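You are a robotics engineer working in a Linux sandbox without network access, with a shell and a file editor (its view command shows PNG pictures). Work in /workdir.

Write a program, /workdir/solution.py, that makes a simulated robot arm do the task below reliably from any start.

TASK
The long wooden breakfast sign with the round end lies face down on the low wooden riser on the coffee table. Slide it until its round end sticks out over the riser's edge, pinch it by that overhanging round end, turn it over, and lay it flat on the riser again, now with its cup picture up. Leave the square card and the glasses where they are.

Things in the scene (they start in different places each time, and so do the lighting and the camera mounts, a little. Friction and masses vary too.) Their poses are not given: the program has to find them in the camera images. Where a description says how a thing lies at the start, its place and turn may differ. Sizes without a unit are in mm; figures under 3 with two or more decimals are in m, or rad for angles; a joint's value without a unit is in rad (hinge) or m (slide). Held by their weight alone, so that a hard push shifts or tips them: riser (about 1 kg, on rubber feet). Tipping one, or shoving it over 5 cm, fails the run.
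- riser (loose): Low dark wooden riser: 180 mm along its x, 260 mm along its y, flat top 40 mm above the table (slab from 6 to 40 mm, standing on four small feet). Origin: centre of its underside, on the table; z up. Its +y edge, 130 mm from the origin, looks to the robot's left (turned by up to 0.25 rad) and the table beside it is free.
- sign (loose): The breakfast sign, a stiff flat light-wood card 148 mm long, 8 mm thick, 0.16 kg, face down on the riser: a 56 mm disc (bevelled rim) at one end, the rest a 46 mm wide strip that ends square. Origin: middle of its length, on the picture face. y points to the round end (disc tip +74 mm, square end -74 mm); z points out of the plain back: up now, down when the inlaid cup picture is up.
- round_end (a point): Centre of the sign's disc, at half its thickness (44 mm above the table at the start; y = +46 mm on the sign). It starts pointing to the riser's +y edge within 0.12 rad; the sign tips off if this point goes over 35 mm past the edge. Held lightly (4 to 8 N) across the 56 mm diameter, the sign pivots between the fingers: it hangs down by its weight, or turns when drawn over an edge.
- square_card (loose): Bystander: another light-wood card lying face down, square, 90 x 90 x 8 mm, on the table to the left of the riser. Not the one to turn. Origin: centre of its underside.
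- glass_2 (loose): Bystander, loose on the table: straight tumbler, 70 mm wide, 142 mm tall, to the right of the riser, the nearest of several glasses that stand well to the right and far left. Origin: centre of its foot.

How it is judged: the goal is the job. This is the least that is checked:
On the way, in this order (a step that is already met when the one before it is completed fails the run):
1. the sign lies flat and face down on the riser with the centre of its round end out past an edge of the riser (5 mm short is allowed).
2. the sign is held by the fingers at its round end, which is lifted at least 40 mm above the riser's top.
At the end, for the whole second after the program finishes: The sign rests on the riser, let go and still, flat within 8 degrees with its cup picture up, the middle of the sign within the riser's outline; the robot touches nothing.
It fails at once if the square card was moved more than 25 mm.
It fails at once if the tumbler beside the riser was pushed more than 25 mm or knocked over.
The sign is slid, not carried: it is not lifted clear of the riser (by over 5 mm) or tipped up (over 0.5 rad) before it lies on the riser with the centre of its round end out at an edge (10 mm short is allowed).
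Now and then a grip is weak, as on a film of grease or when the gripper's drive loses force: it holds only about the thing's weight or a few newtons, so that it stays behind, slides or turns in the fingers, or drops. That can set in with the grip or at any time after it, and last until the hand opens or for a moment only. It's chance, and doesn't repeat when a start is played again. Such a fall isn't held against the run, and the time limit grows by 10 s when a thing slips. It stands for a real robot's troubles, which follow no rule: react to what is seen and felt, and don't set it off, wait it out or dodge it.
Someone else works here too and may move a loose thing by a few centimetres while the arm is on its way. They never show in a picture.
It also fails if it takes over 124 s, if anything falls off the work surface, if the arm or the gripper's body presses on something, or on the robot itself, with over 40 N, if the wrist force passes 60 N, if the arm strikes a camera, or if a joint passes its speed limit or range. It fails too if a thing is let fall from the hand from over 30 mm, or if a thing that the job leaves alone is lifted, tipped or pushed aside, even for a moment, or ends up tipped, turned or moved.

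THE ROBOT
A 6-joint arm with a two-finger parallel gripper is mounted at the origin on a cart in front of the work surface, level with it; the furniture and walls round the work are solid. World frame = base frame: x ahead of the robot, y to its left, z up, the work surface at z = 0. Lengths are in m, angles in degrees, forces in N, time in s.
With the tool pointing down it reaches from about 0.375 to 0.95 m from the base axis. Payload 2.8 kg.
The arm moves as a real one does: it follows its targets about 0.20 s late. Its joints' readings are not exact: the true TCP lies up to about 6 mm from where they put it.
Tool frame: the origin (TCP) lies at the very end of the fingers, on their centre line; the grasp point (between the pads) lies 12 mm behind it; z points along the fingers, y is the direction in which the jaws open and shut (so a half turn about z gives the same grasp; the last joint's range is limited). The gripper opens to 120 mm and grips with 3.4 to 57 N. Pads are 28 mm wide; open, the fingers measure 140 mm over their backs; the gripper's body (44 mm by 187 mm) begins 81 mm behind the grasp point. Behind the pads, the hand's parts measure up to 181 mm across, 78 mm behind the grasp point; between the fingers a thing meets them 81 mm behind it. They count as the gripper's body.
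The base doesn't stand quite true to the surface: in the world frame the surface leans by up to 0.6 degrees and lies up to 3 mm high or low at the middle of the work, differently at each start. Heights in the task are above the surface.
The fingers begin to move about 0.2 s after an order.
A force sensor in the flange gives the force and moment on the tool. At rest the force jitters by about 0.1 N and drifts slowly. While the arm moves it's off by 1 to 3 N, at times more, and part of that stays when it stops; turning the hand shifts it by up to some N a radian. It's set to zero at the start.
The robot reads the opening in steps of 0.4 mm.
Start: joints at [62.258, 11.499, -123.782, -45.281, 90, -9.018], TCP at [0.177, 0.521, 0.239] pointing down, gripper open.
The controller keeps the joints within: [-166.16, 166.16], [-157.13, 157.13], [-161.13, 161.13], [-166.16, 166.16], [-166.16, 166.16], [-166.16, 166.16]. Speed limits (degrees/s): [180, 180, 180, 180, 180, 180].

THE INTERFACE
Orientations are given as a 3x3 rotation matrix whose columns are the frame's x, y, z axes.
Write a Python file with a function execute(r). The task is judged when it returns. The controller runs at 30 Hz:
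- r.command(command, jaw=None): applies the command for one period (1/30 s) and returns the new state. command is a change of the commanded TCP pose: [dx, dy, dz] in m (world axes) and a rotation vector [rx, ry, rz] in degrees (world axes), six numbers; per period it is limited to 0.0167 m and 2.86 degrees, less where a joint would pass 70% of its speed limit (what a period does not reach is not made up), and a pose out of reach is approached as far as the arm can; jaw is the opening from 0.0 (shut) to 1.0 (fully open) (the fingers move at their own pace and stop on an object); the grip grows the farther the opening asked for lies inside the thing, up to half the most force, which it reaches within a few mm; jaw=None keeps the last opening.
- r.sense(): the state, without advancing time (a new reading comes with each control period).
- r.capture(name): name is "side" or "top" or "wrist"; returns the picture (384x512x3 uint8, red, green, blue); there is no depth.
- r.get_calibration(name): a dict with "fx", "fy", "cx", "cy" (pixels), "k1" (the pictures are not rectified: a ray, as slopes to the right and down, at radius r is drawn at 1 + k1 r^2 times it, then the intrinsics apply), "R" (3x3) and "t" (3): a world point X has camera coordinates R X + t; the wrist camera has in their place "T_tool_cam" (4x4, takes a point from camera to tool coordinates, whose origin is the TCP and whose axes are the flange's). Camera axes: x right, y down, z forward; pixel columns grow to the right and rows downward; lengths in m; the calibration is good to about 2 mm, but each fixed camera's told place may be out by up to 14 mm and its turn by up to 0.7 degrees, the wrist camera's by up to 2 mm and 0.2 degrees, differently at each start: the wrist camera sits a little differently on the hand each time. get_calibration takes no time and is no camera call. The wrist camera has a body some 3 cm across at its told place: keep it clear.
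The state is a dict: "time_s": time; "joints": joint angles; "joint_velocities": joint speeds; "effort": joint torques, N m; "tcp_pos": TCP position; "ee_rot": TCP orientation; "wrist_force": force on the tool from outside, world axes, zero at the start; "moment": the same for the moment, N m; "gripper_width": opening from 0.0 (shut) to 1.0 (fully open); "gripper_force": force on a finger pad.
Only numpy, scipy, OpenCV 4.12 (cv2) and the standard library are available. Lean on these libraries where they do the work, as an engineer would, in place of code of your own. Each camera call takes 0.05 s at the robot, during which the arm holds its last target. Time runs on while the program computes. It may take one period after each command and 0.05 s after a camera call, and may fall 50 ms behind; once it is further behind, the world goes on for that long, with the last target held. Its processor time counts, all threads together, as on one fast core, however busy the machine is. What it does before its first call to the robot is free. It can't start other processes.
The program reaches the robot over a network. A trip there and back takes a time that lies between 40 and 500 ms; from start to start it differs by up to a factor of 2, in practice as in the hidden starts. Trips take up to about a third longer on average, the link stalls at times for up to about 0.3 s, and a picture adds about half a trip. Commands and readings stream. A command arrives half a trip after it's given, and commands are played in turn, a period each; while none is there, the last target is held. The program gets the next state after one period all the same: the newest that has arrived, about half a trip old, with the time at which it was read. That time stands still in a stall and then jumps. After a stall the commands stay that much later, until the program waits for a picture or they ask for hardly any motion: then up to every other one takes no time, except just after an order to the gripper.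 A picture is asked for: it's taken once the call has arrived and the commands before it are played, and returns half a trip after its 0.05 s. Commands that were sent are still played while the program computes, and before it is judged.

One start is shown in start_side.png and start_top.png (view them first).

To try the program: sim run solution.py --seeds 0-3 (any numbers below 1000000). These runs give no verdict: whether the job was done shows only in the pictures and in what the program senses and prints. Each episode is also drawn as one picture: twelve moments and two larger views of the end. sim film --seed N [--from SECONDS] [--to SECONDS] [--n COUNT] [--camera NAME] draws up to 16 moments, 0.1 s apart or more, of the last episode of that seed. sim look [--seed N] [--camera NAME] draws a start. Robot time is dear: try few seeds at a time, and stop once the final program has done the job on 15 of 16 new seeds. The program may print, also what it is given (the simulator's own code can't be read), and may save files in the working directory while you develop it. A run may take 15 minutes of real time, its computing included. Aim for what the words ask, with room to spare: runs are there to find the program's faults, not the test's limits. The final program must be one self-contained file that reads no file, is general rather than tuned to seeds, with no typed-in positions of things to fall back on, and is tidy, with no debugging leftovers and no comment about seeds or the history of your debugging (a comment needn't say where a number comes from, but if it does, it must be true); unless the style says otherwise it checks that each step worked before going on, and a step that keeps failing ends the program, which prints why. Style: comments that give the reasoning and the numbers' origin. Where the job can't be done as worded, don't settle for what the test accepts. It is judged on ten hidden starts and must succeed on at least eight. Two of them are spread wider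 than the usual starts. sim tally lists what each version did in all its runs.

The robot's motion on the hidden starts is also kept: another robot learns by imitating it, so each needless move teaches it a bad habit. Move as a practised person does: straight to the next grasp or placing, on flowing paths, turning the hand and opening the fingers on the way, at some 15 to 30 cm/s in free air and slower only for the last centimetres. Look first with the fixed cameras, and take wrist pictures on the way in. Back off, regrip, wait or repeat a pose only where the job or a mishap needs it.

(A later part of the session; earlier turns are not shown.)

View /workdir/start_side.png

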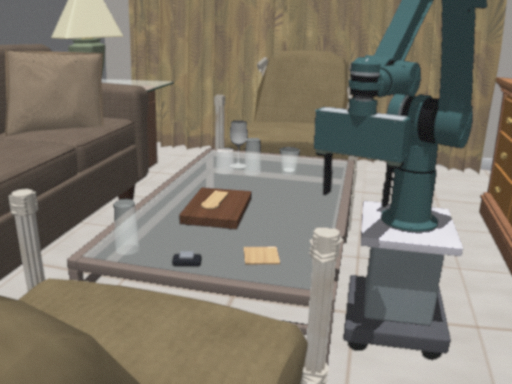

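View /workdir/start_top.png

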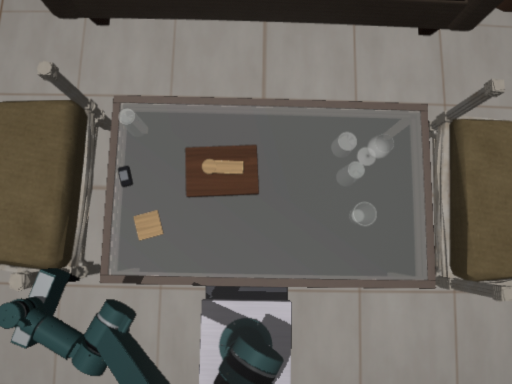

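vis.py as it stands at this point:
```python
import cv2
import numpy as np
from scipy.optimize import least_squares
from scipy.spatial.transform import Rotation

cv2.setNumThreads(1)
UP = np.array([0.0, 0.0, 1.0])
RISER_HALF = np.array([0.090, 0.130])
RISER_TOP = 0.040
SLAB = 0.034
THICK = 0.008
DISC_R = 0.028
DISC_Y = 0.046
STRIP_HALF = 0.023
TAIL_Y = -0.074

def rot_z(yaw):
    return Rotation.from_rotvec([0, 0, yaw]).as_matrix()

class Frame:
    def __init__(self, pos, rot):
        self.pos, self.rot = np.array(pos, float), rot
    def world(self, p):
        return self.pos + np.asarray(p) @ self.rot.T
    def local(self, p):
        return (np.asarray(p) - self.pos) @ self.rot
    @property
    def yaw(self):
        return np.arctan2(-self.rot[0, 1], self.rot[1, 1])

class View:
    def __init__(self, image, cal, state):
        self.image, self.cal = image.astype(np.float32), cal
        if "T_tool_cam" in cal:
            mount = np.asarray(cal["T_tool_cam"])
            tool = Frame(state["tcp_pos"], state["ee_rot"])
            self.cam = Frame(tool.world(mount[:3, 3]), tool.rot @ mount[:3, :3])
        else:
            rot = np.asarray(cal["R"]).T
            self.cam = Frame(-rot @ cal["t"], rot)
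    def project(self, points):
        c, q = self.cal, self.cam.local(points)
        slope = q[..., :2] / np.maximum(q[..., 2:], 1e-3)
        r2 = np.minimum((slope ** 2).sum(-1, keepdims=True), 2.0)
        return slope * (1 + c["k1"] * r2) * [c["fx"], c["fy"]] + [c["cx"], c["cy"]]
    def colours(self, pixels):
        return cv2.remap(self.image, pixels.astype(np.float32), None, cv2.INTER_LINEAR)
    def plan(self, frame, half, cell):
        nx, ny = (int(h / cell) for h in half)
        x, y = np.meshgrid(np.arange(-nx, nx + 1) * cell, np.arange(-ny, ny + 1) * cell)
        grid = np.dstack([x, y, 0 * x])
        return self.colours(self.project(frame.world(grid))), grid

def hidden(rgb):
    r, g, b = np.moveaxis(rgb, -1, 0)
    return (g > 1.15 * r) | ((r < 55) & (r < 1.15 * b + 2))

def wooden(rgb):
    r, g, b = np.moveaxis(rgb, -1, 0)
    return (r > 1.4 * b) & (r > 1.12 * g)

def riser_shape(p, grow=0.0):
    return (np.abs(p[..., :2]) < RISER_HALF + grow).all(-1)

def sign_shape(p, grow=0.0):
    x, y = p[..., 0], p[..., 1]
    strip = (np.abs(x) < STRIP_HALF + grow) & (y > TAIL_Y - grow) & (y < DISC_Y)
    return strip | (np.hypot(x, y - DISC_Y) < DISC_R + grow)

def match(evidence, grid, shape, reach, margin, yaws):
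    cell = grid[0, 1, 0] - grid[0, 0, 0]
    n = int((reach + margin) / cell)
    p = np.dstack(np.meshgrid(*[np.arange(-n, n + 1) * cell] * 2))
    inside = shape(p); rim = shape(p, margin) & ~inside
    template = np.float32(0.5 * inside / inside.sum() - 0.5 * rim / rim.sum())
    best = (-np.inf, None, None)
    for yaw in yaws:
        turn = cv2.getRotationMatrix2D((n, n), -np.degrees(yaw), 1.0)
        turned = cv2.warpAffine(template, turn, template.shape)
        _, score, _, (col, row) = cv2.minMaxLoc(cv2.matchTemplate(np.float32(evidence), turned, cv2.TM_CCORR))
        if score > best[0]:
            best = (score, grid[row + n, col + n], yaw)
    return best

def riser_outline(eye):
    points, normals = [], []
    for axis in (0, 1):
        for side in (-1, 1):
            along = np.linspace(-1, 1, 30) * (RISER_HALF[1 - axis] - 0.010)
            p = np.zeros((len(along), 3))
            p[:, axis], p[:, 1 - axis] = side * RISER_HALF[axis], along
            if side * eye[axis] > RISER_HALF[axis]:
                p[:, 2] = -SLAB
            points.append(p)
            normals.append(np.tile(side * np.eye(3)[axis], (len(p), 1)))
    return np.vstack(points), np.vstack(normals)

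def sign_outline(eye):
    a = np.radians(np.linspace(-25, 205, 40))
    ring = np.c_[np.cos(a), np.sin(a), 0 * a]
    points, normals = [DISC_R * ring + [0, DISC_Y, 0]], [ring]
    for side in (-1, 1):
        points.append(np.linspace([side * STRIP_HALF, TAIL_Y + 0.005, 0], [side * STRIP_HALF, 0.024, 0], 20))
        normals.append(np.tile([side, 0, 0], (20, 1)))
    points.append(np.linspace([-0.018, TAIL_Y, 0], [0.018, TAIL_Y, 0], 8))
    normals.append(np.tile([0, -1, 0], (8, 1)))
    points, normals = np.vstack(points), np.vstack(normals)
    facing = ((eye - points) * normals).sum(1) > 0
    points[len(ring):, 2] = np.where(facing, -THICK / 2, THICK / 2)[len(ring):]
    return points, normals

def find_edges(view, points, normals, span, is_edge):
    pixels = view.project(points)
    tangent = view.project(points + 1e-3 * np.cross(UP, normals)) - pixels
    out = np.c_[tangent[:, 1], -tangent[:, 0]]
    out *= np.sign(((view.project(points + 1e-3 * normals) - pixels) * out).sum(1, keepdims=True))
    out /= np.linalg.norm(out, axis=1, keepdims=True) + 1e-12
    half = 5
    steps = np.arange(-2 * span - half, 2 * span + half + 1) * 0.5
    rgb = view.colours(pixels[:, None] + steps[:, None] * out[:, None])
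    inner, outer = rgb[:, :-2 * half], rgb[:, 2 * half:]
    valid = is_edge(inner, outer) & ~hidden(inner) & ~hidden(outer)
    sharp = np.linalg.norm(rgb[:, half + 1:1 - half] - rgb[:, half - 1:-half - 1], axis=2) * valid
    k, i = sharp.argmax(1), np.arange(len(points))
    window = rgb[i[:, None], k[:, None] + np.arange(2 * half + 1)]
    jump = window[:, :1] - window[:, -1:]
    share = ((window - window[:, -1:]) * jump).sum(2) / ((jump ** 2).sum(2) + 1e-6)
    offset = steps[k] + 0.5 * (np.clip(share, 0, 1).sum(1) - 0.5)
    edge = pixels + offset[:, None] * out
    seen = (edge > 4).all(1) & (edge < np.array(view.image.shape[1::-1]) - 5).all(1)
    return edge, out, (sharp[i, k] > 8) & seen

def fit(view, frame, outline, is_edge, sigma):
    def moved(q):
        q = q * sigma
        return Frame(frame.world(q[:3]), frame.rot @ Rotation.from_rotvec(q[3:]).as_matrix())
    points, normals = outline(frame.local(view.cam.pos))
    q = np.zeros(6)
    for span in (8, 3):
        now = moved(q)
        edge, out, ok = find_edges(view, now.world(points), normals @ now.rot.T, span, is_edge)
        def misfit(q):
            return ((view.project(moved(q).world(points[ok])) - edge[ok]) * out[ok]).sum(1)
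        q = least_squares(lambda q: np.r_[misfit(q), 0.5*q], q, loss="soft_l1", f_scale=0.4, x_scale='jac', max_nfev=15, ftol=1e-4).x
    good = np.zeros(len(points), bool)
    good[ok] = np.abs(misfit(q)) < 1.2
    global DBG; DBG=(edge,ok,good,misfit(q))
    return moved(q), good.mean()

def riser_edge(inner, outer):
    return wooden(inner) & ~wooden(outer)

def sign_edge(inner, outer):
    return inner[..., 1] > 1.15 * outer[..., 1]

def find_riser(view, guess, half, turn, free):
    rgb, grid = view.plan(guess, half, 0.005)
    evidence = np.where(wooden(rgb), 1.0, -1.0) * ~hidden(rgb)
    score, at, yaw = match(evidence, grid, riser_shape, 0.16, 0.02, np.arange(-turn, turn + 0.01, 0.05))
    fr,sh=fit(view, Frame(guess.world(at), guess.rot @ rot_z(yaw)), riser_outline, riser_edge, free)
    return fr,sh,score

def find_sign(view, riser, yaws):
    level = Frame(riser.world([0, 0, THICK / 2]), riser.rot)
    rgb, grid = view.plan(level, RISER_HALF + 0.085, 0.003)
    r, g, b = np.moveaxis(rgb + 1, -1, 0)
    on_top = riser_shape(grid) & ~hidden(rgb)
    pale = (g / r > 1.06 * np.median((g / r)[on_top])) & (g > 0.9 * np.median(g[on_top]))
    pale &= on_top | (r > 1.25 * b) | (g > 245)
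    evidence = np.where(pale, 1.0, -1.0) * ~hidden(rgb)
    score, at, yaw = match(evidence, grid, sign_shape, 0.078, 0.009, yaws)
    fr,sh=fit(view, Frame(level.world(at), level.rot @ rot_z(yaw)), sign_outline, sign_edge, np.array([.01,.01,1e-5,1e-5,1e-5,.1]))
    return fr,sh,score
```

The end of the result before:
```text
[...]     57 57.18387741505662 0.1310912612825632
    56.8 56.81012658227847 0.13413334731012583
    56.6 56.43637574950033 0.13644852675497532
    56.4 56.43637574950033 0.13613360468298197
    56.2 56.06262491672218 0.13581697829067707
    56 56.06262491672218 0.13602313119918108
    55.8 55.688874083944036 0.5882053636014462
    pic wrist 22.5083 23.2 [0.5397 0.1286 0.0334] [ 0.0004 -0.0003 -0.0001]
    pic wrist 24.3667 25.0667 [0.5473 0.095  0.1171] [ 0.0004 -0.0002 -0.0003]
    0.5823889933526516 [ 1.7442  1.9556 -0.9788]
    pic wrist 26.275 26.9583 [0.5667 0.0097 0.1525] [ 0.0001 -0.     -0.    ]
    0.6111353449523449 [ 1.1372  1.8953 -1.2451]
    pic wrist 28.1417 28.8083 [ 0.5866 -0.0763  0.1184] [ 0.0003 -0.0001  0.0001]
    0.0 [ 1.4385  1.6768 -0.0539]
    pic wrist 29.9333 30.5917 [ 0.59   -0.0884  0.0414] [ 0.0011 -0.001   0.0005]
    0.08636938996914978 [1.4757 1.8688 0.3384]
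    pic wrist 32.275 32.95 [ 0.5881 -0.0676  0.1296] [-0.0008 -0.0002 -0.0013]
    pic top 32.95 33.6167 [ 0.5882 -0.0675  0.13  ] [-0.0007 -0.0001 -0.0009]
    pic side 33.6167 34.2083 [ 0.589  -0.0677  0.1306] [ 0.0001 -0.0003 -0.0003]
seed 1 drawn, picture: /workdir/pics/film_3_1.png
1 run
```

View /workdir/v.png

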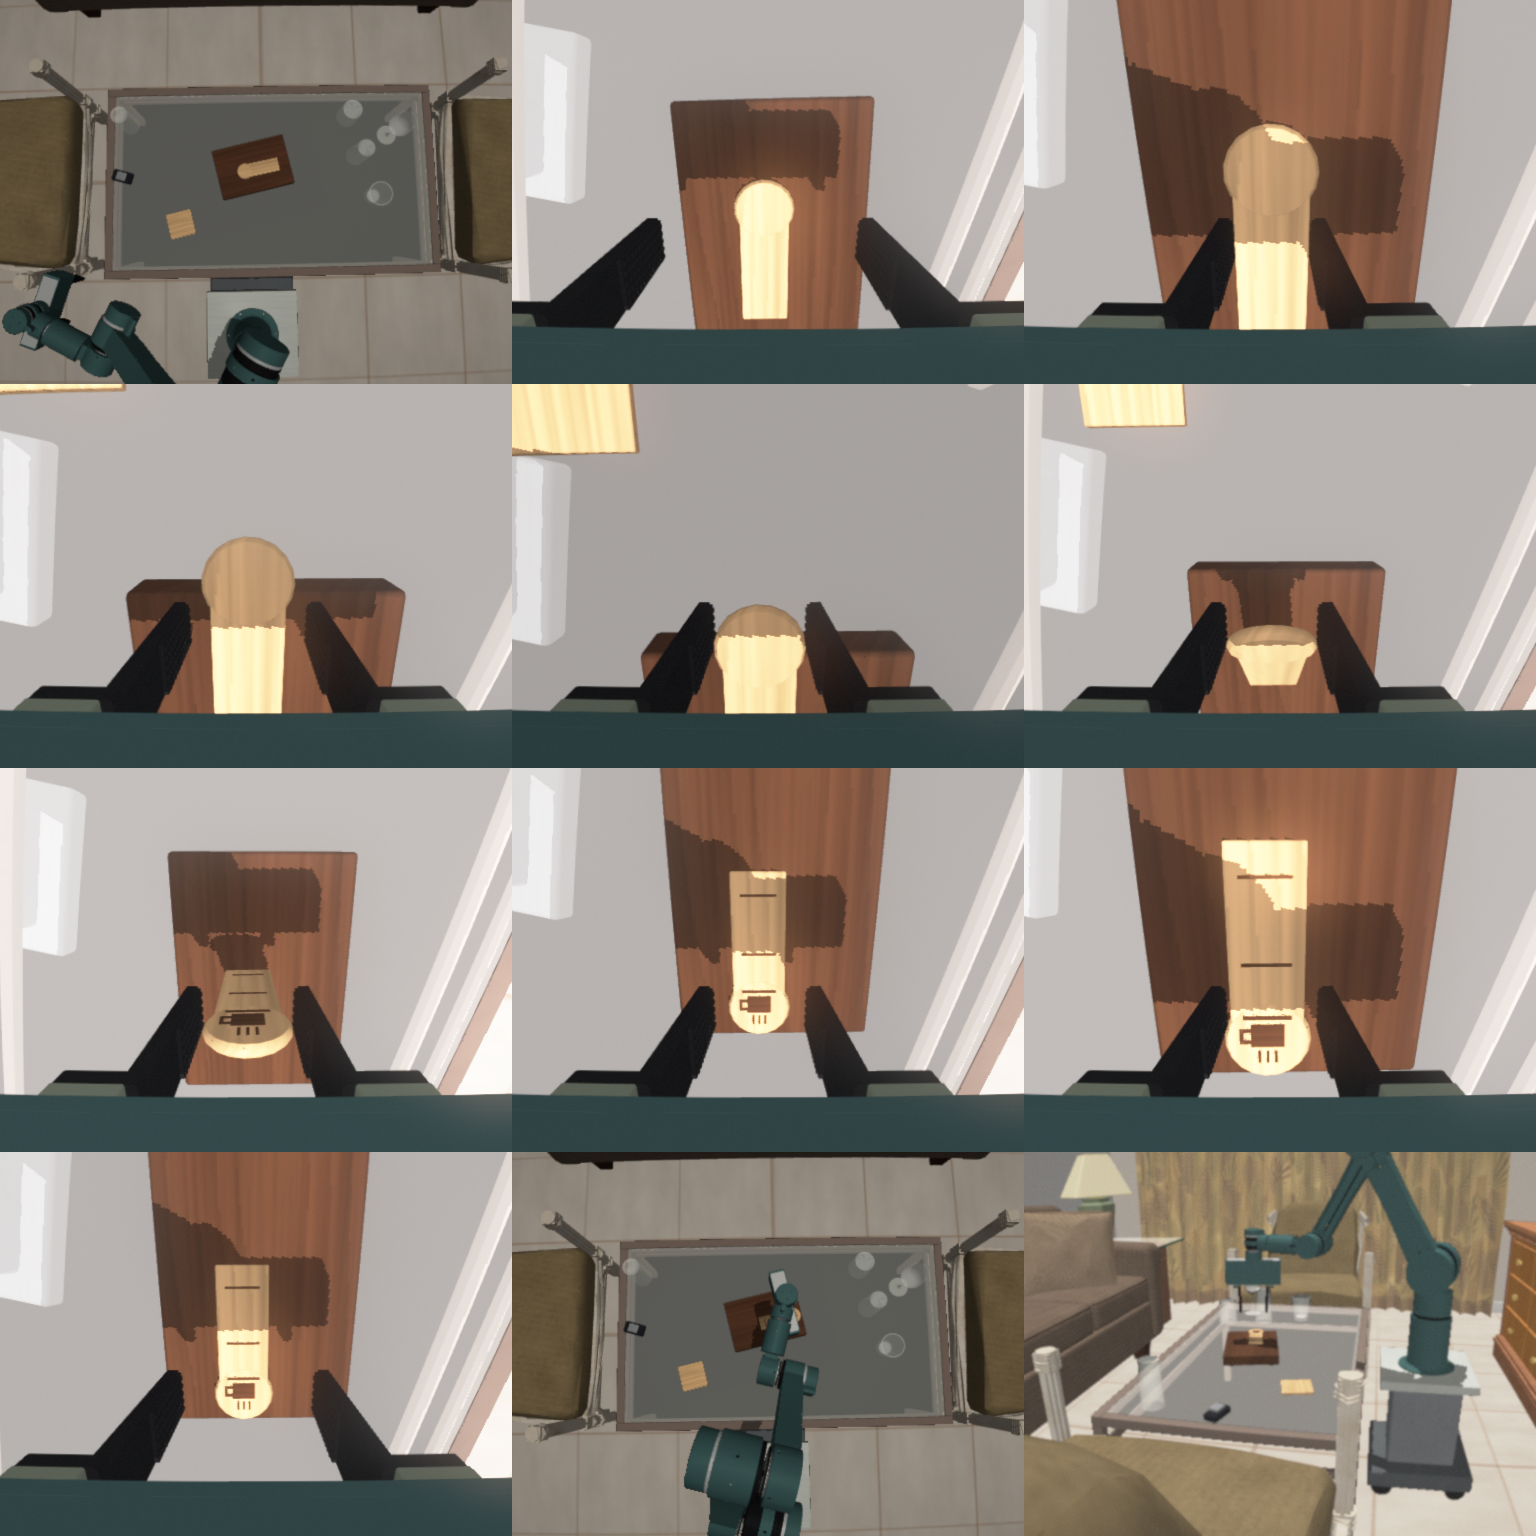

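```bash
cd /workdir; cat >> vis.py <<'E'

def finger_shift(view, state):
    tool = Frame(state["tcp_pos"], state["ee_rot"])
    half = state["gripper_width"] * 0.06
    points, normals = [], []
    for side in (-1, 1):
        points += [np.linspace([-0.010, side * half, 0], [0.009, side * half, 0], 20),
                   np.linspace([0.014, side * (half + 0.0045), 0], [0.014, side * (half + 0.008), 0], 5)]
        normals += [np.tile([0, -side, 0], (20, 1)), np.tile([1, 0, 0], (5, 1))]
    points, normals = tool.world(np.vstack(points)), np.vstack(normals) @ tool.rot.T
    edge, out, ok = find_edges(view, points, normals, 6, lambda i, o: hidden(i) & ~hidden(o))
    f=least_squares(lambda q: np.r_[((view.project(points[ok] + tool.rot@q*1e-3) - edge[ok]) * out[ok]).sum(1),0.1*q], np.zeros(3), loss="soft_l1", f_scale=0.4)
    return f.x, ok.mean(), f.fun[:-3].std()
E
sed -i 's/valid = is_edge(inner, outer) & ~hidden(inner) & ~hidden(outer)/valid = is_edge(inner, outer)/; s/return wooden(inner) & ~wooden(outer)/return wooden(inner) \& ~wooden(outer) \& ~hidden(outer)/; s/return inner\[..., 1\] > 1.15 \* outer\[..., 1\]/return (inner[..., 1] > 1.15 * outer[..., 1]) \& ~hidden(inner) \& ~hidden(outer)/' vis.py
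cat > t3.py <<'E'
import pickle,time,sys,vis
from vis import *
np.set_printoptions(precision=4,suppress=True,linewidth=220)
for f in sys.argv[1:]:
  log,pics=pickle.load(open(f,'rb'))
  for n,im,cal,s in pics:
    if n=='side': continue
    v=View(im,cal,s); t=time.process_time()
    if n=='top': g,sh,sc=find_riser(v,Frame([.6,0,.04],np.eye(3)),(.4,.55),.5,np.array([.02,.02,1e-5,1e-5,1e-5,.1])); continue
    R,sh,sc=find_riser(v,g,(.26,.26),.2,np.array([.02,.02,.01,.007,.007,.1]))
    S,sh2,sc2=find_sign(v,R,np.r_[np.arange(-.3,.31,.075),np.pi+np.arange(-.3,.31,.075)])
    S2,_=fit(v,S,sign_outline,sign_edge,np.array([.01,.01,.01,1e-5,1e-5,.1]))
    print(s['tcp_pos'][2].round(3),round(s['gripper_width']*120),R.pos,R.rot[:2,2],'%.2f %.2f|%.2f %.2f'%(sh,sc,sh2,sc2),S.pos,'%.4f'%(S2.pos[2]-.004),*[np.round(x,2) for x in finger_shift(v,s)])
  print(cal['T_tool_cam'][:3,3] if n=='wrist' else pics[1][2])
E
python3 t3.py d/e1.pkl d/e2.pkl
python3 -c "
import pickle,numpy as np,cv2
np.set_printoptions(precision=4,suppress=True,linewidth=200)
log,pics=pickle.load(open('d/e2.pkl','rb'))
for l in log[110:200:3]: print(round(l['time_s'],2),l['cmd'],l['tcp_pos'],l['jaw'],round(l['gripper_width']*120,1),l['wrist_force'])
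im=pics[3][1]; im=(255*(im/255)**.6).astype(np.uint8)
cv2.imwrite('v.png',cv2.resize(im[140:260,110:420,::-1],None,fx=5,fy=5,interpolation=cv2.INTER_CUBIC))
"
```

View /workdir/v.png

```text
0.195 120 [ 0.5955 -0.0677  0.0344] [ 0.0098 -0.0005] 1.00 0.90|1.00 0.82 [ 0.6161 -0.0639  0.0382] 0.0345 [ 0.57  0.49 -3.01] 1.0 0.32
0.195 120 [ 0.5928 -0.0646  0.0356] [0.0086 0.0004] 1.00 0.92|1.00 0.82 [ 0.6132 -0.0608  0.0394] 0.0356 [ 0.57  0.48 -3.01] 1.0 0.32
0.135 120 [ 0.5931 -0.0644  0.0356] [0.0156 0.0008] 0.94 0.77|1.00 0.81 [ 0.6134 -0.0604  0.0393] 0.0365 [ 0.55  0.5  -2.97] 1.0 0.34
0.095 84 [ 0.5928 -0.0642  0.0358] [ 0.0015 -0.0024] 0.57 0.60|0.95 0.78 [ 0.6136 -0.0601  0.0398] 0.0374 [ 0.35  0.47 -2.52] 1.0 0.36
0.062 84 [ 0.5928 -0.0641  0.0361] [ 0.0012 -0.0028] 0.53 0.54|0.90 0.76 [ 0.6139 -0.0599  0.0401] 0.0377 [ 0.36  0.45 -2.5 ] 1.0 0.36
0.04 84 [ 0.5929 -0.0641  0.0364] [ 0.0004 -0.0029] 0.52 0.50|0.82 0.69 [ 0.6141 -0.0599  0.0404] 0.0380 [ 0.14  0.46 -1.75] 1.0 0.64
0.04 84 [ 0.5927 -0.0641  0.0364] [-0.0016 -0.0042] 0.52 0.50|0.82 0.69 [ 0.6141 -0.0599  0.0404] 0.0381 [ 0.33  0.5  -2.27] 1.0 0.62
0.04 48 [ 0.6107 -0.068   0.036 ] [ 0.002  -0.0037] 0.56 0.50|0.80 0.62 [ 0.6133 -0.0611  0.0401] 0.0382 [-0.58  0.17  0.17] 1.0 0.41
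{'fx': 283.5003011755855, 'fy': 283.5003011755855, 'cx': 255.10703278937302, 'cy': 189.58428619706964, 'k1': -0.03068679723587066, 'T_tool_cam': array([[-0.0002, -0.9617, -0.2741,  0.0779],
       [ 1.    , -0.0001, -0.0007,  0.0034],
       [ 0.0006, -0.2741,  0.9617, -0.1622],
       [ 0.    ,  0.    ,  0.    ,  1.    ]])}
0.128 120 [ 0.5835 -0.0159  0.0317] [-0.0009  0.0003] 0.66 0.63|0.99 0.77 [ 0.5769 -0.0348  0.0357] 0.0334 [-0.04 -2.24 -0.73] 0.56 0.3
0.041 46 [0.5683 0.0466 0.0329] [-0.0004  0.0004] 0.40 0.51|0.84 0.76 [ 0.5753 -0.0319  0.0369] 0.0357 [-0.17 -1.85 -0.36] 0.48 0.25
0.041 72 [0.5764 0.0126 0.0332] [0.0002 0.0001] 0.14 0.26|0.36 0.45 [0.5642 0.0119 0.0372] 0.0356 [-0.15 -1.22 -0.36] 0.5 0.44
0.033 56 [0.5751 0.0187 0.0339] [-0.0001  0.0002] 0.05 0.17|0.25 0.32 [0.5569 0.0472 0.0379] 0.0364 [-0.21 -1.97 -0.46] 0.5 0.49
0.117 56 [ 0.5833 -0.0188  0.0325] [ 0.0013 -0.0027] 0.38 0.41|0.20 0.30 [0.5699 0.0514 0.0367] 0.0430 [-0.2  -2.07 -0.44] 0.5 0.39
0.153 56 [ 0.5832 -0.0155  0.0327] [0.013 0.01 ] 0.81 0.79|0.32 0.39 [ 0.579  -0.0313  0.0369] 0.0337 [-0.21 -2.05 -0.44] 0.5 0.41
0.118 56 [ 0.5829 -0.0154  0.0317] [0.0134 0.0035] 0.55 0.66|0.90 0.70 [ 0.5809 -0.0714  0.036 ] 0.0356 [-0.2  -1.98 -0.43] 0.5 0.39
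0.041 56 [ 0.585  -0.0069  0.0398] [0.0032 0.0028] 0.28 0.50|0.47 0.83 [ 0.5801 -0.0648  0.044 ] 0.0362 [-0.22 -1.43 -0.37] 0.5 0.74
0.13 80 [ 0.5823 -0.0148  0.0326] [0.0128 0.0027] 0.57 0.66|0.90 0.70 [ 0.5803 -0.0708  0.0368] 0.0365 [-0.13 -2.08 -0.56] 0.5 0.37
{'fx': 283.5003011755855, 'fy': 283.5003011755855, 'cx': 255.10703278937302, 'cy': 189.58428619706964, 'k1': -0.03068679723587066, 'T_tool_cam': array([[-0.0002, -0.9617, -0.2741,  0.0779],
       [ 1.    , -0.0001, -0.0007,  0.0034],
       [ 0.0006, -0.2741,  0.9617, -0.1622],
       [ 0.    ,  0.    ,  0.    ,  1.    ]])}
4.85 [ 0.5749 -0.0251  0.0544] [0.5665 0.0186 0.124 ] 80 95.7 [1.6704 1.8472 1.3522]
4.95 [ 0.5752 -0.0268  0.0439] [0.5679 0.0124 0.1171] 80 81.9 [0.933  1.3023 0.1717]
5.04 [ 0.5752 -0.027   0.0393] [0.5692 0.005  0.1079] 80 80.4 [0.5882 2.789  0.7496]
5.16 [ 0.5752 -0.027   0.0387] [ 0.5712 -0.0047  0.0947] 80 80.0 [0.6898 1.1011 0.9368]
5.26 [ 0.5752 -0.027   0.0387] [ 0.5729 -0.0125  0.0825] 80 80.0 [ 1.1022  2.4455 -0.6234]
5.35 [ 0.5752 -0.027   0.0387] [ 0.574  -0.0185  0.0708] 80 80.0 [1.0504 0.3287 0.4177]
5.45 [ 0.5752 -0.027   0.0387] [ 0.5749 -0.0231  0.0584] 80 80.0 [1.2169 1.284  0.0514]
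5.54 [ 0.5752 -0.027   0.0387] [ 0.575  -0.0255  0.0483] 80 80.0 [2.3893 1.4444 0.2067]
5.64 [ 0.5752 -0.027   0.0387] [ 0.5749 -0.0265  0.0417] 80 80.0 [ 1.2904  1.7306 -0.4079]
5.76 [ 0.5752 -0.027   0.0387] [ 0.5755 -0.0269  0.0395] 80 80.0 [1.1487 1.7377 0.5954]
5.86 [ 0.5752 -0.027   0.0386] [ 0.5758 -0.0271  0.0392] 80 80.0 [1.1106 1.2922 0.3543]
5.92 [ 0.5752 -0.027   0.0384] [ 0.5759 -0.0272  0.0391] 80 80.0 [0.744  1.4606 0.484 ]
6.05 [ 0.5752 -0.027   0.0383] [ 0.5758 -0.0272  0.0389] 80 80.0 [0.8021 1.8752 0.6269]
6.16 [ 0.5752 -0.027   0.0381] [ 0.5758 -0.0273  0.0388] 80 80.0 [0.9086 1.7439 0.3439]
6.24 [ 0.5752 -0.027   0.038 ] [ 0.5757 -0.0273  0.0387] 80 80.0 [0.5175 1.7483 0.5779]
6.36 [ 0.5752 -0.027   0.0378] [ 0.5757 -0.0273  0.0386] 80 80.0 [0.396  2.0662 0.3218]
6.43 [ 0.5752 -0.027   0.0377] [ 0.5757 -0.0273  0.0385] 80 80.0 [0.5433 2.4659 0.6327]
6.54 [ 0.5752 -0.027   0.0375] [ 0.5756 -0.0273  0.0384] 80 80.0 [0.5746 2.0681 0.3813]
6.64 [ 0.5752 -0.027   0.0374] [ 0.5755 -0.0272  0.0382] 80 80.0 [1.0122 2.0813 0.5572]
6.75 [ 0.5752 -0.027   0.0372] [ 0.5755 -0.0272  0.038 ] 80 80.0 [1.0942 2.1796 0.5618]
6.86 [ 0.5752 -0.027   0.0371] [ 0.5755 -0.0273  0.0378] 80 80.0 [1.3009 2.5995 0.5198]
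6.95 [ 0.5752 -0.027   0.0369] [ 0.5754 -0.0272  0.0376] 80 80.0 [1.1432 2.5119 1.1603]
7.05 [ 0.5752 -0.027   0.0368] [ 0.5755 -0.0272  0.0376] 80 80.0 [0.4847 2.2385 2.6645]
7.15 [ 0.5752 -0.027   0.0367] [ 0.5755 -0.0273  0.0376] 80 80.0 [-0.8654  2.6006  5.3097]
7.24 [ 0.5752 -0.027   0.0367] [ 0.5755 -0.0273  0.0376] 80 80.0 [-1.9616  2.8757  7.0404]
7.36 [ 0.5752 -0.027   0.0367] [ 0.5755 -0.0273  0.0376] 80 80.0 [-3.6532  2.9322  9.8267]
7.46 [ 0.5752 -0.027   0.0377] [ 0.5755 -0.0273  0.0376] 80 80.0 [-4.6316  3.179  11.7954]
7.56 [ 0.5752 -0.027   0.0408] [ 0.5756 -0.0273  0.0376] 80 80.0 [-5.7518  3.49   13.3432]
7.65 [ 0.5752 -0.027   0.0411] [ 0.5756 -0.0273  0.0376] 80 80.0 [-6.4122  3.7452 14.5413]
7.74 [ 0.5752 -0.027   0.0411] [ 0.5756 -0.0273  0.0376] 80 80.0 [-6.6507  3.8558 15.295 ]
```

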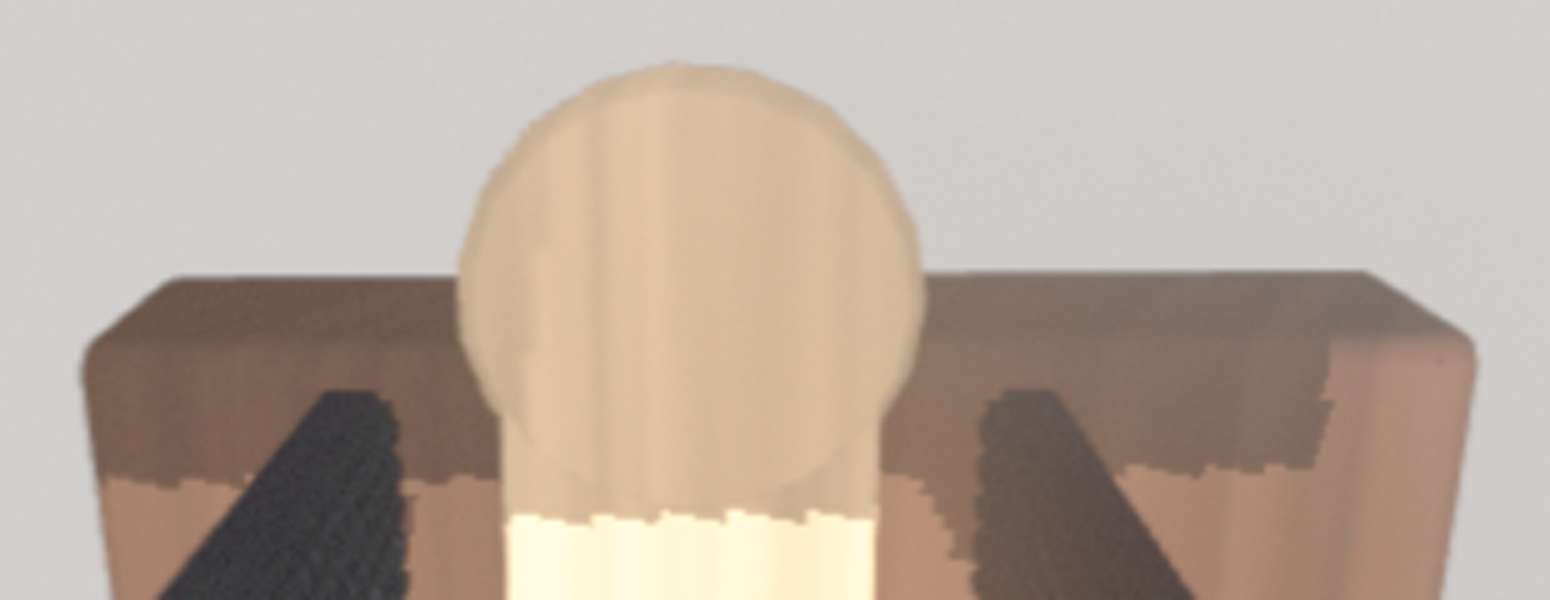

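```bash
cd /workdir; cat > part_vision.py <<'E'
"""Turn the breakfast sign over on its riser.

The hand points down throughout, jaws across the sign. It takes the strip
lightly and slides the sign out, moves along to the overhanging disc and
pinches that across its diameter. It then carries the disc over a half circle
about the square end, which stays on the riser, so the sign pivots between the
pads like a page being turned. The riser bears part of the weight all the way,
and a sign that slips lands on it.

Lengths are in m and angles in rad unless a name says otherwise.
"""
import cv2
import numpy as np
from scipy.interpolate import BPoly
from scipy.optimize import least_squares
from scipy.spatial.transform import Rotation

cv2.setNumThreads(1)  # all threads' processor time counts against the robot's clock

# Sizes from the task description.
RISER_HALF = np.array([0.090, 0.130])
RISER_TOP = 0.040
SLAB = 0.034
THICK = 0.008
DISC_R = 0.028
DISC_Y = 0.046
STRIP_HALF = 0.023
TAIL_Y = -0.074
JAW_MAX = 0.120
PAD_HALF = 0.014
DT = 1 / 30

FILLET = 0.004  # the riser's edges are rounded by about this much in the wrist pictures
HEIGHT_BIAS = 0.0

UP = np.array([0.0, 0.0, 1.0])

# How far a fit may stray from its start: x, y, z, tilt, tilt, turn (one sigma).
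FIXED = 1e-5
IN_PLANE = np.array([0.02, 0.02, FIXED, FIXED, FIXED, 0.1])
IN_SPACE = np.array([0.02, 0.02, 0.01, 0.006, 0.006, 0.1])  # the table leans by up to 0.01


class Failure(Exception):
    """A step went wrong; the message says how."""


# ---------------------------------------------------------------- seeing

class Frame:
    """A pose. The riser's lies in the middle of its top; the sign's in the
    middle of its length and thickness, y to the round end, z upward."""

    def __init__(self, pos, rot):
        self.pos, self.rot = np.array(pos, float), np.asarray(rot)

    def world(self, points):
        return self.pos + np.asarray(points) @ self.rot.T

    def local(self, points):
        return (np.asarray(points) - self.pos) @ self.rot

    def moved(self, offset, rotvec=(0, 0, 0)):
        return Frame(self.world(offset), self.rot @ Rotation.from_rotvec(rotvec).as_matrix())

    def yaw_of(self, other):
        x, y, _ = other.rot[:, 1] @ self.rot
        return np.arctan2(-x, y)


class View:
    """A picture with its camera's pose; `clear` marks what the hand doesn't hide."""

    def __init__(self, image, cal, state):
        self.image, self.cal = image.astype(np.float32), cal
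        self.clear = np.ones(image.shape[:2], np.float32)
        self.tool = Frame(state["tcp_pos"], state["ee_rot"])
        self.half_gap = state["gripper_width"] * JAW_MAX / 2
        if "T_tool_cam" in cal:
            mount = np.asarray(cal["T_tool_cam"])
            self.cam = Frame(self.tool.world(mount[:3, 3]), self.tool.rot @ mount[:3, :3])
            self.mask_hand()
        else:
            rot = np.asarray(cal["R"]).T
            self.cam = Frame(-rot @ cal["t"], rot)

    def mask_hand(self):
        """Blank the fingers, their carriages and the body, as boxes a little oversize."""
        g = self.half_gap
        for side in (-1, 1):
            finger = [(x, side * y, z) for x in (-0.016, 0.016)
                      for y, z in ((g - 0.002, 0.001), (g + 0.012, 0.001), (g - 0.002, -0.09), (g + 0.016, -0.09))]
            carriage = [(x, side * y, -0.088) for x in (0, 0.024) for y in (g, g + 0.04)]
            for part in (finger, carriage):
                hull = cv2.convexHull(np.int32(np.round(self.project(self.tool.world(part)))))
                cv2.fillConvexPoly(self.clear, hull, 0)
        self.clear[int(self.project(self.tool.world([0.022, 0, -0.097]))[1]):] = 0

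    def project(self, points):
        c, q = self.cal, self.cam.local(points)
        slope = q[..., :2] / np.maximum(q[..., 2:], 1e-3)
        # Capped, or the distortion would fold far-off rays back into the picture.
        r2 = np.minimum((slope ** 2).sum(-1, keepdims=True), 2.0)
        return slope * (1 + c["k1"] * r2) * [c["fx"], c["fy"]] + [c["cx"], c["cy"]]

    def sample(self, pixels):
        """Colours (plus 1, so that ratios are safe) and visibility at a 2D array of pixels."""
        pixels = pixels.astype(np.float32)
        return (cv2.remap(self.image, pixels, None, cv2.INTER_LINEAR) + 1,
                cv2.remap(self.clear, pixels, None, cv2.INTER_LINEAR) > 0.99)

    def plan(self, frame, half, cell):
        """The picture redrawn to scale on the frame's xy plane."""
        x, y = np.meshgrid(*(np.arange(-int(h / cell), int(h / cell) + 1) * cell for h in half))
        grid = np.dstack([x, y, 0 * x])
        return (*self.sample(self.project(frame.world(grid))), grid)


def riser_shape(p, grow=0.0):
    return (np.abs(p[..., :2]) < RISER_HALF + grow).all(-1)


def sign_shape(p, grow=0.0):
    x, y = p[..., 0], p[..., 1]
    strip = (np.abs(x) < STRIP_HALF + grow) & (y > TAIL_Y - grow) & (y < DISC_Y)
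    return strip | (np.hypot(x, y - DISC_Y) < DISC_R + grow)


def riser_outline(eye):
    """Points and outward normals of the riser's silhouette as seen from `eye`."""
    points, normals = [], []
    for axis in (0, 1):
        for side in (-1, 1):
            normal, along = side * np.eye(3)[axis], np.eye(3)[1 - axis]
            # From beyond a side, the silhouette is its lower edge.
            beyond = eye @ normal > RISER_HALF[axis]
            centre = normal * (RISER_HALF[axis] - FILLET) - UP * (SLAB - FILLET if beyond else FILLET)
            graze = np.cross(along, eye - centre)
            graze *= np.sign(graze @ normal) * FILLET / np.linalg.norm(graze)
            reach = along * (RISER_HALF[1 - axis] - 0.010)
            points.append(centre + graze + np.linspace(-reach, reach, 30))
            normals.append(np.tile(normal, (30, 1)))
    return np.vstack(points), np.vstack(normals)


def sign_outline(eye):
    """The same for the sign. The bevelled disc is widest at half its thickness."""
    a = np.radians(np.linspace(-25, 205, 40))
    ring = np.c_[np.cos(a), np.sin(a), 0 * a]
    points, normals = [DISC_R * ring + [0, DISC_Y, 0]], [ring]
    sides = [([s * STRIP_HALF, TAIL_Y + 0.005], [s * STRIP_HALF, 0.024], [s, 0, 0], 20) for s in (-1, 1)]
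    for start, end, normal, n in sides + [([-0.018, TAIL_Y], [0.018, TAIL_Y], [0, -1, 0], 12)]:
        z = -THICK / 2 if (eye[:2] - start) @ normal[:2] > 0 else THICK / 2
        points.append(np.linspace([*start, z], [*end, z], n))
        normals.append(np.tile(normal, (n, 1)))
    return np.vstack(points), np.vstack(normals)


def warmth(rgb):
    """Log of red over blue: 0.5 to 0.8 for wood, near 0 for the table, in light or shade."""
    return np.log(rgb[..., 0] / rgb[..., 2])


def riser_edge(inner, outer):
    return warmth(inner) > warmth(outer) + 0.12


def sign_edge(inner, outer):
    """The sign is lighter than the riser and, where it overhangs, warmer than the table."""
    return (inner[..., 1] > 1.15 * outer[..., 1]) | riser_edge(inner, outer)


def finger_edge(inner, outer):
    return inner[..., 0] < 0.75 * outer[..., 0]


def match(evidence, grid, shape, reach, margin, yaws):
    """Coarse search: the place and turn at which `shape` best covers positive
    evidence with negative evidence in a rim round it."""
    cell = grid[0, 1, 0] - grid[0, 0, 0]
    n = int((reach + margin) / cell)
    p = np.dstack(np.meshgrid(*[np.arange(-n, n + 1) * cell] * 2))
    inside = shape(p)
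    rim = shape(p, margin) & ~inside
    template = np.float32(inside / inside.sum() - rim / rim.sum())
    found = []
    for yaw in yaws:
        turn = cv2.getRotationMatrix2D((n, n), -np.degrees(yaw), 1.0)
        scores = cv2.matchTemplate(np.float32(evidence), cv2.warpAffine(template, turn, template.shape), cv2.TM_CCORR)
        _, score, _, (col, row) = cv2.minMaxLoc(scores)
        found.append((score, grid[row + n, col + n], yaw * UP))
    return max(found, key=lambda f: f[0])[1:]


def find_edges(view, points, normals, span, is_edge):
    """Look `span` pixels either way across an outline for the sharpest step of the
    right kind. Returns its place, the direction looked in, found, and visible."""
    pixels = view.project(points)
    tangent = view.project(points + 1e-3 * np.cross(UP, normals)) - pixels
    out = np.c_[tangent[:, 1], -tangent[:, 0]]
    out *= np.sign(((view.project(points + 1e-3 * normals) - pixels) * out).sum(1, keepdims=True))
    out /= np.linalg.norm(out, axis=1, keepdims=True) + 1e-12
    half = 5  # in half pixels: edges are blurred over some 4 pixels
    steps = np.arange(-2 * span - half, 2 * span + half + 1) / 2
    rgb, clear = view.sample(pixels[:, None] + steps[:, None] * out[:, None])
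    sharpness = np.linalg.norm(rgb[:, half + 1:1 - half] - rgb[:, half - 1:-half - 1], axis=2)
    sharpness *= is_edge(rgb[:, :-2 * half], rgb[:, 2 * half:])
    k, i = sharpness.argmax(1), np.arange(len(points))
    # Sub-pixel place: how much of the window has the inner colour.
    across = (i[:, None], k[:, None] + np.arange(2 * half + 1))
    window = rgb[across] - rgb[across][:, -1:]
    share = (window * window[:, :1]).sum(2) / ((window[:, :1] ** 2).sum(2) + 1e-6)
    offset = steps[k] + (np.clip(share, 0, 1).sum(1) - 0.5) / 2
    return pixels + offset[:, None] * out, out, sharpness[i, k] > 6, clear[across].all(1) & clear[:, len(steps) // 2]


def fit(view, start, outline, is_edge, sigma, spans=(8, 3)):
    """Pull a pose onto the picture's edges. Returns it, with the share of its
    visible outline that lies on an edge."""
    points, normals = outline(start.local(view.cam.pos))

    def pose(q):
        return start.moved(*np.split(q * sigma, 2))

    def misfit(q):
        return ((view.project(pose(q).world(points[used])) - edge[used]) * out[used]).sum(1)

    q = np.zeros(6)
    for span in spans:
        edge, out, found, visible = find_edges(view, pose(q).world(points), normals @ pose(q).rot.T, span, is_edge)
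        used = found & visible
        q = least_squares(lambda q: np.r_[misfit(q), 0.4 * q], q, loss="soft_l1", f_scale=0.4, max_nfev=25, ftol=1e-5).x
    return pose(q), (np.abs(misfit(q)) < 1.5).sum() / max(visible.sum(), 20)


def mount_error(view):
    """How far the wrist camera sits from its told place, in tool axes, from where
    the fingertips appear. Their gap gives the depth, which matters most."""
    points, normals, g = [], [], view.half_gap
    for s in (-1, 1):
        points += [np.linspace([-0.010, s * g, 0], [0.009, s * g, 0], 20),
                   np.linspace([PAD_HALF, s * (g + 0.0045), 0], [PAD_HALF, s * (g + 0.008), 0], 5)]
        normals += [np.tile([0, -s, 0], (20, 1)), np.tile([1, 0, 0], (5, 1))]
    points, normals = view.tool.world(np.vstack(points)), np.vstack(normals) @ view.tool.rot.T
    edge, out, found, _ = find_edges(view, points, normals, 6, finger_edge)

    def misfit(mm):
        drawn = view.project(points - view.tool.rot @ mm / 1000)
        return np.r_[((drawn - edge) * out).sum(1)[found], 0.1 * mm]

    return least_squares(misfit, np.zeros(3), loss="soft_l1", f_scale=0.4).x / 1000


def find_riser(view, guess, half, turn, sigma):
    """Search within `half` (x, y) and `turn` of the guess."""
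    rgb, clear, grid = view.plan(guess, half, 0.005)
    level = np.uint8(np.clip(warmth(rgb), 0, 0.6) * 400)
    threshold, _ = cv2.threshold(level[clear], 0, 255, cv2.THRESH_OTSU)
    evidence = np.where(level > threshold, 1, -1) * clear
    rough = guess.moved(*match(evidence, grid, riser_shape, 0.16, 0.02, np.arange(-turn, turn + 0.01, 0.05)))
    return fit(view, rough, riser_outline, riser_edge, sigma)


def pale(rgb, riser_rgb):
    """Light wood is less red than the riser, and even in shade not darker."""
    green = rgb[..., 1] / rgb[..., 0]
    return (green > 1.06 * riser_rgb[1] / riser_rgb[0]) & (rgb[..., 1] > 0.9 * riser_rgb[1])


def riser_colour(view, riser):
    rgb, clear, _ = view.plan(riser, RISER_HALF, 0.005)
    return np.median(rgb[clear], axis=0)


def find_sign(view, riser):
    """The sign lying flat on the riser, at any place and turn."""
    level = riser.moved(UP * THICK / 2)
    rgb, clear, grid = view.plan(level, RISER_HALF + 0.07, 0.003)
    # Beside the riser the grey table would pass for pale too, so that says nothing.
    evidence = np.where(pale(rgb, riser_colour(view, riser)), 1, -1) * (clear & riser_shape(grid, -0.003))
    rough = level.moved(*match(evidence, grid, sign_shape, 0.078, 0.009, np.arange(-np.pi, np.pi, 0.09)))
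    # The two ends differ too little for the coarse search to tell them apart.
    fits = [fit(view, rough.moved([0, 0, 0], turn * UP), sign_outline, sign_edge, IN_PLANE, (12, 5, 3)) for turn in (0, np.pi)]
    return max(fits, key=lambda f: f[1])


def cup_share(view, riser, sign):
    """Share of the disc's middle that is dark inlay."""
    rgb, clear, _ = view.plan(sign.moved([0, DISC_Y, THICK / 2]), (0.014, 0.014), 0.001)
    return 1 - pale(rgb[clear], riser_colour(view, riser)).mean()
E
cat > t4.py <<'E'
import pickle,time,sys
from part_vision import *
np.set_printoptions(precision=4,suppress=True,linewidth=220)
for f in sys.argv[1:]:
  log,pics=pickle.load(open(f,'rb')); print(f); sh_=None
  for n,im,cal,s in pics:
    if n=='side': continue
    v=View(im,cal,s); t=time.process_time()
    if n=='top':
        g,sh=find_riser(v,Frame([.6,0,.04],np.eye(3)),(.4,.55),.5,IN_PLANE); S,sh2=find_sign(v,g); print('top',g.pos,sh,g.local(S.pos),g.yaw_of(S),sh2,time.process_time()-t); continue
    me=mount_error(v)
    R,sh=find_riser(v,g,(.26,.26),.2,IN_SPACE)
    S,sh2=find_sign(v,R)
    print(s['tcp_pos'][2].round(3),round(s['gripper_width']*120),R.pos,R.rot[:2,2],'%.2f|%.2f'%(sh,sh2),R.local(S.pos),'%.3f cup %.2f'%(R.yaw_of(S),cup_share(v,R,S)),me*1000,'%.3f'%(time.process_time()-t))
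  o=[np.uint8(p[1]*(0.5+0.5*View(*p[1:]).clear[...,None])+[[0,0,0],[0,60,0]][0]) for p in pics[1:4]]
  cv2.imwrite('v.png',np.hstack([np.where(View(*p[1:]).clear[...,None]>0,p[1],p[1]//2+np.uint8([0,100,0])) for p in pics[1:4]])[...,::-1])
E
python3 t4.py d/e1.pkl d/e2.pkl
python3 -c "
import pickle,numpy as np,cv2
np.set_printoptions(precision=4,suppress=True,linewidth=200)
log,pics=pickle.load(open('d/e2.pkl','rb'))
for l in log[215:310:4]: print(round(l['time_s'],2),l['tcp_pos'],l['jaw'],round(l['gripper_width']*120,1),round(l['gripper_force'],2),l['wrist_force'])"
```

View /workdir/v.png

```text
d/e1.pkl
top [ 0.6042 -0.0628  0.04  ] 1.0 [0.0202 0.0067 0.004 ] -3.0812764034477236 1.0 0.06261880300000011
0.195 120 [ 0.5956 -0.0677  0.0376] [ 0.0097 -0.0036] 1.00|1.00 [0.0189 0.0092 0.004 ] 0.057 cup 0.00 [-0.5745 -0.4851  3.01  ] 0.059
0.195 120 [ 0.5928 -0.0646  0.0388] [ 0.0087 -0.0027] 1.00|1.00 [0.0188 0.0092 0.004 ] 0.057 cup 0.00 [-0.5701 -0.4823  3.0057] 0.059
0.135 120 [ 0.5927 -0.0643  0.0388] [ 0.001  -0.0019] 1.00|1.00 [0.0191 0.0093 0.004 ] 0.057 cup 0.00 [-0.5534 -0.497   2.9713] 0.062
0.095 84 [ 0.5929 -0.0642  0.0391] [ 0.002  -0.0012] 1.00|0.99 [0.0192 0.0094 0.004 ] 0.057 cup 0.00 [-0.3499 -0.4687  2.5178] 0.060
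0.062 84 [ 0.5929 -0.064   0.0392] [ 0.0012 -0.0026] 1.00|1.00 [0.0194 0.0093 0.004 ] 0.057 cup 0.00 [-0.3329 -0.4042  2.3472] 0.064
0.04 84 [ 0.5931 -0.064   0.0394] [ 0.0032 -0.0021] 1.00|0.98 [0.0193 0.0093 0.004 ] 0.057 cup 0.00 [ 0.0301 -0.4503  1.3191] 0.065
0.04 84 [ 0.5931 -0.064   0.0395] [ 0.0028 -0.0023] 1.00|1.00 [0.0194 0.0093 0.004 ] 0.058 cup 0.00 [-0.1889 -0.5346  1.8997] 0.066
0.04 48 [ 0.6108 -0.0679  0.0391] [ 0.0027 -0.0033] 1.00|1.00 [0.0007 0.0075 0.004 ] 0.112 cup 0.00 [ 0.5937 -0.1644 -0.195 ] 0.067
top [ 0.6219 -0.0669  0.04  ] 0.8583333333333333 [0.0012 0.0069 0.004 ] 0.09551821506752144 0.8804347826086957 0.05706822299999992
d/e2.pkl
top [0.5771 0.0048 0.04  ] 1.0 [-0.0098 -0.0162  0.004 ] -0.02265049951126785 1.0 0.05708163200000027
0.128 120 [ 0.5834 -0.0159  0.0351] [-0.0012  0.0009] 1.00|0.99 [-0.0106 -0.0161  0.004 ] -0.022 cup 0.00 [-0.768   1.4685  2.633 ] 0.068
0.041 46 [0.5656 0.0586 0.0359] [ 0.     -0.0001] 0.75|1.00 [-0.0106 -0.0903  0.004 ] -0.020 cup 0.00 [-0.2262  1.6517  1.2916] 0.059
0.041 72 [0.5761 0.0134 0.0363] [-0.0001  0.0006] 0.30|0.97 [-0.012   0.0025  0.004 ] 3.134 cup nan [ 0.5131  1.4695 -0.6734] 0.062
0.033 56 [0.579  0.0261 0.0347] [-0.0001  0.0003] 0.10|0.24 [0.0602 0.0476 0.004 ] -2.529 cup nan [-0.7948  1.4833  2.8188] 0.068
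0.117 56 [ 0.5829 -0.0171  0.0361] [ 0.0007 -0.0004] 1.00|0.26 [0.0255 0.073  0.004 ] -0.833 cup 1.00 [-1.0325  1.4667  3.3592] 0.069
0.153 56 [ 0.5828 -0.0156  0.0357] [0.0018 0.0027] 1.00|0.38 [ 0.0156 -0.0563  0.004 ] 1.695 cup 0.03 [-0.9256  1.495   3.1163] 0.066
0.118 56 [ 0.5827 -0.0154  0.035 ] [0.0051 0.0019] 0.98|1.00 [-0.0141 -0.0522  0.004 ] -3.140 cup 0.36 [-0.916   1.4371  3.0416] 0.059
0.041 56 [ 0.5829 -0.0133  0.0353] [0.0091 0.0021] 0.93|0.99 [-0.0143 -0.0523  0.004 ] 3.142 cup 0.39 [ 1.3793  0.6336 -2.8239] 0.066
0.13 80 [ 0.5824 -0.0145  0.0359] [0.0138 0.0035] 0.99|0.99 [-0.0145 -0.0523  0.004 ] -3.141 cup 0.36 [-0.8092  1.4948  2.6186] 0.061
top [0.5773 0.0048 0.04  ] 0.7 [-0.0298 -0.0441  0.004 ] 2.8417639873623552 0.532608695652174 0.0629554950000002
8.36 [ 0.5756 -0.0273  0.0379] 46.5 80.0 0.0 [1.3592 1.2893 0.4281]
8.49 [ 0.5759 -0.0274  0.0395] 46.5 79.6 0.0 [1.4129 1.829  0.3818]
8.61 [ 0.5761 -0.0274  0.0404] 46.5 56.1 0.0 [0.84   2.2144 0.2458]
8.72 [ 0.5762 -0.0274  0.0409] 46.5 47.5 0.0 [ 0.6608  1.8999 -0.0169]
8.88 [ 0.5762 -0.0274  0.0412] 46.5 46.7 0.0 [0.7053 1.9155 0.4067]
8.99 [ 0.5762 -0.0274  0.0412] 46.5 46.3 0.0 [0.7542 2.2455 0.0437]
9.83 [ 0.5761 -0.0274  0.0412] 46.5 46.3 0.0 [0.8407 1.9646 0.3078]
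9.98 [ 0.5762 -0.0274  0.0412] 46.5 46.3 0.0 [0.7687 2.1575 0.3836]
10.11 [ 0.5762 -0.0274  0.0412] 46.5 46.3 0.0 [0.3196 1.9902 0.6872]
10.24 [ 0.5762 -0.0274  0.0412] 46.5 46.3 0.0 [0.8012 1.9432 0.4508]
10.38 [ 0.5753 -0.0272  0.0409] 46.5 46.3 0.24 [1.8628 1.6942 0.8771]
10.49 [ 0.5732 -0.0246  0.0403] 46.5 46.3 0.13 [2.2307 0.3144 0.4798]
10.62 [ 0.5694 -0.0108  0.0396] 46.5 46.3 0.43 [ 1.6477 -1.0707 -0.3703]
10.73 [0.5666 0.0064 0.0401] 46.5 46.3 0.22 [ 1.2085  0.9041 -0.5574]
10.91 [0.5616 0.0324 0.0407] 72 46.3 0.18 [1.1181 1.5612 0.0229]
11.05 [0.557  0.0531 0.0408] 72 46.3 0.17 [0.9065 1.0539 0.986 ]
11.18 [0.5527 0.0719 0.0408] 72 46.3 0.16 [1.0989 1.9286 0.2018]
11.96 [0.5481 0.0915 0.0408] 72 72.1 0.0 [ 1.4375  0.9059 -0.07  ]
12.09 [0.5481 0.0915 0.0408] 72 72.1 0.0 [ 1.6831  0.6871 -0.0603]
12.22 [0.5481 0.0916 0.0408] 72 72.1 0.0 [1.5551 0.6719 0.0547]
12.37 [0.5481 0.0916 0.0408] 72 72.1 0.0 [ 1.4143  0.8765 -0.2475]
12.5 [0.5479 0.0926 0.041 ] 72 72.1 0.0 [1.21   1.2604 0.7537]
12.59 [0.5471 0.0963 0.0414] 58 72.1 0.0 [1.7614 2.0835 0.2472]
12.75 [0.5447 0.1088 0.0427] 58 72.1 0.0 [0.1048 0.7793 0.4578]
/workdir/part_vision.py:290: RuntimeWarning: Mean of empty slice.
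  return 1 - pale(rgb[clear], riser_colour(view, riser)).mean()
numpy/_core/_methods.py:144: RuntimeWarning: invalid value encountered in scalar divide
  ret = ret.dtype.type(ret / rcount)
```

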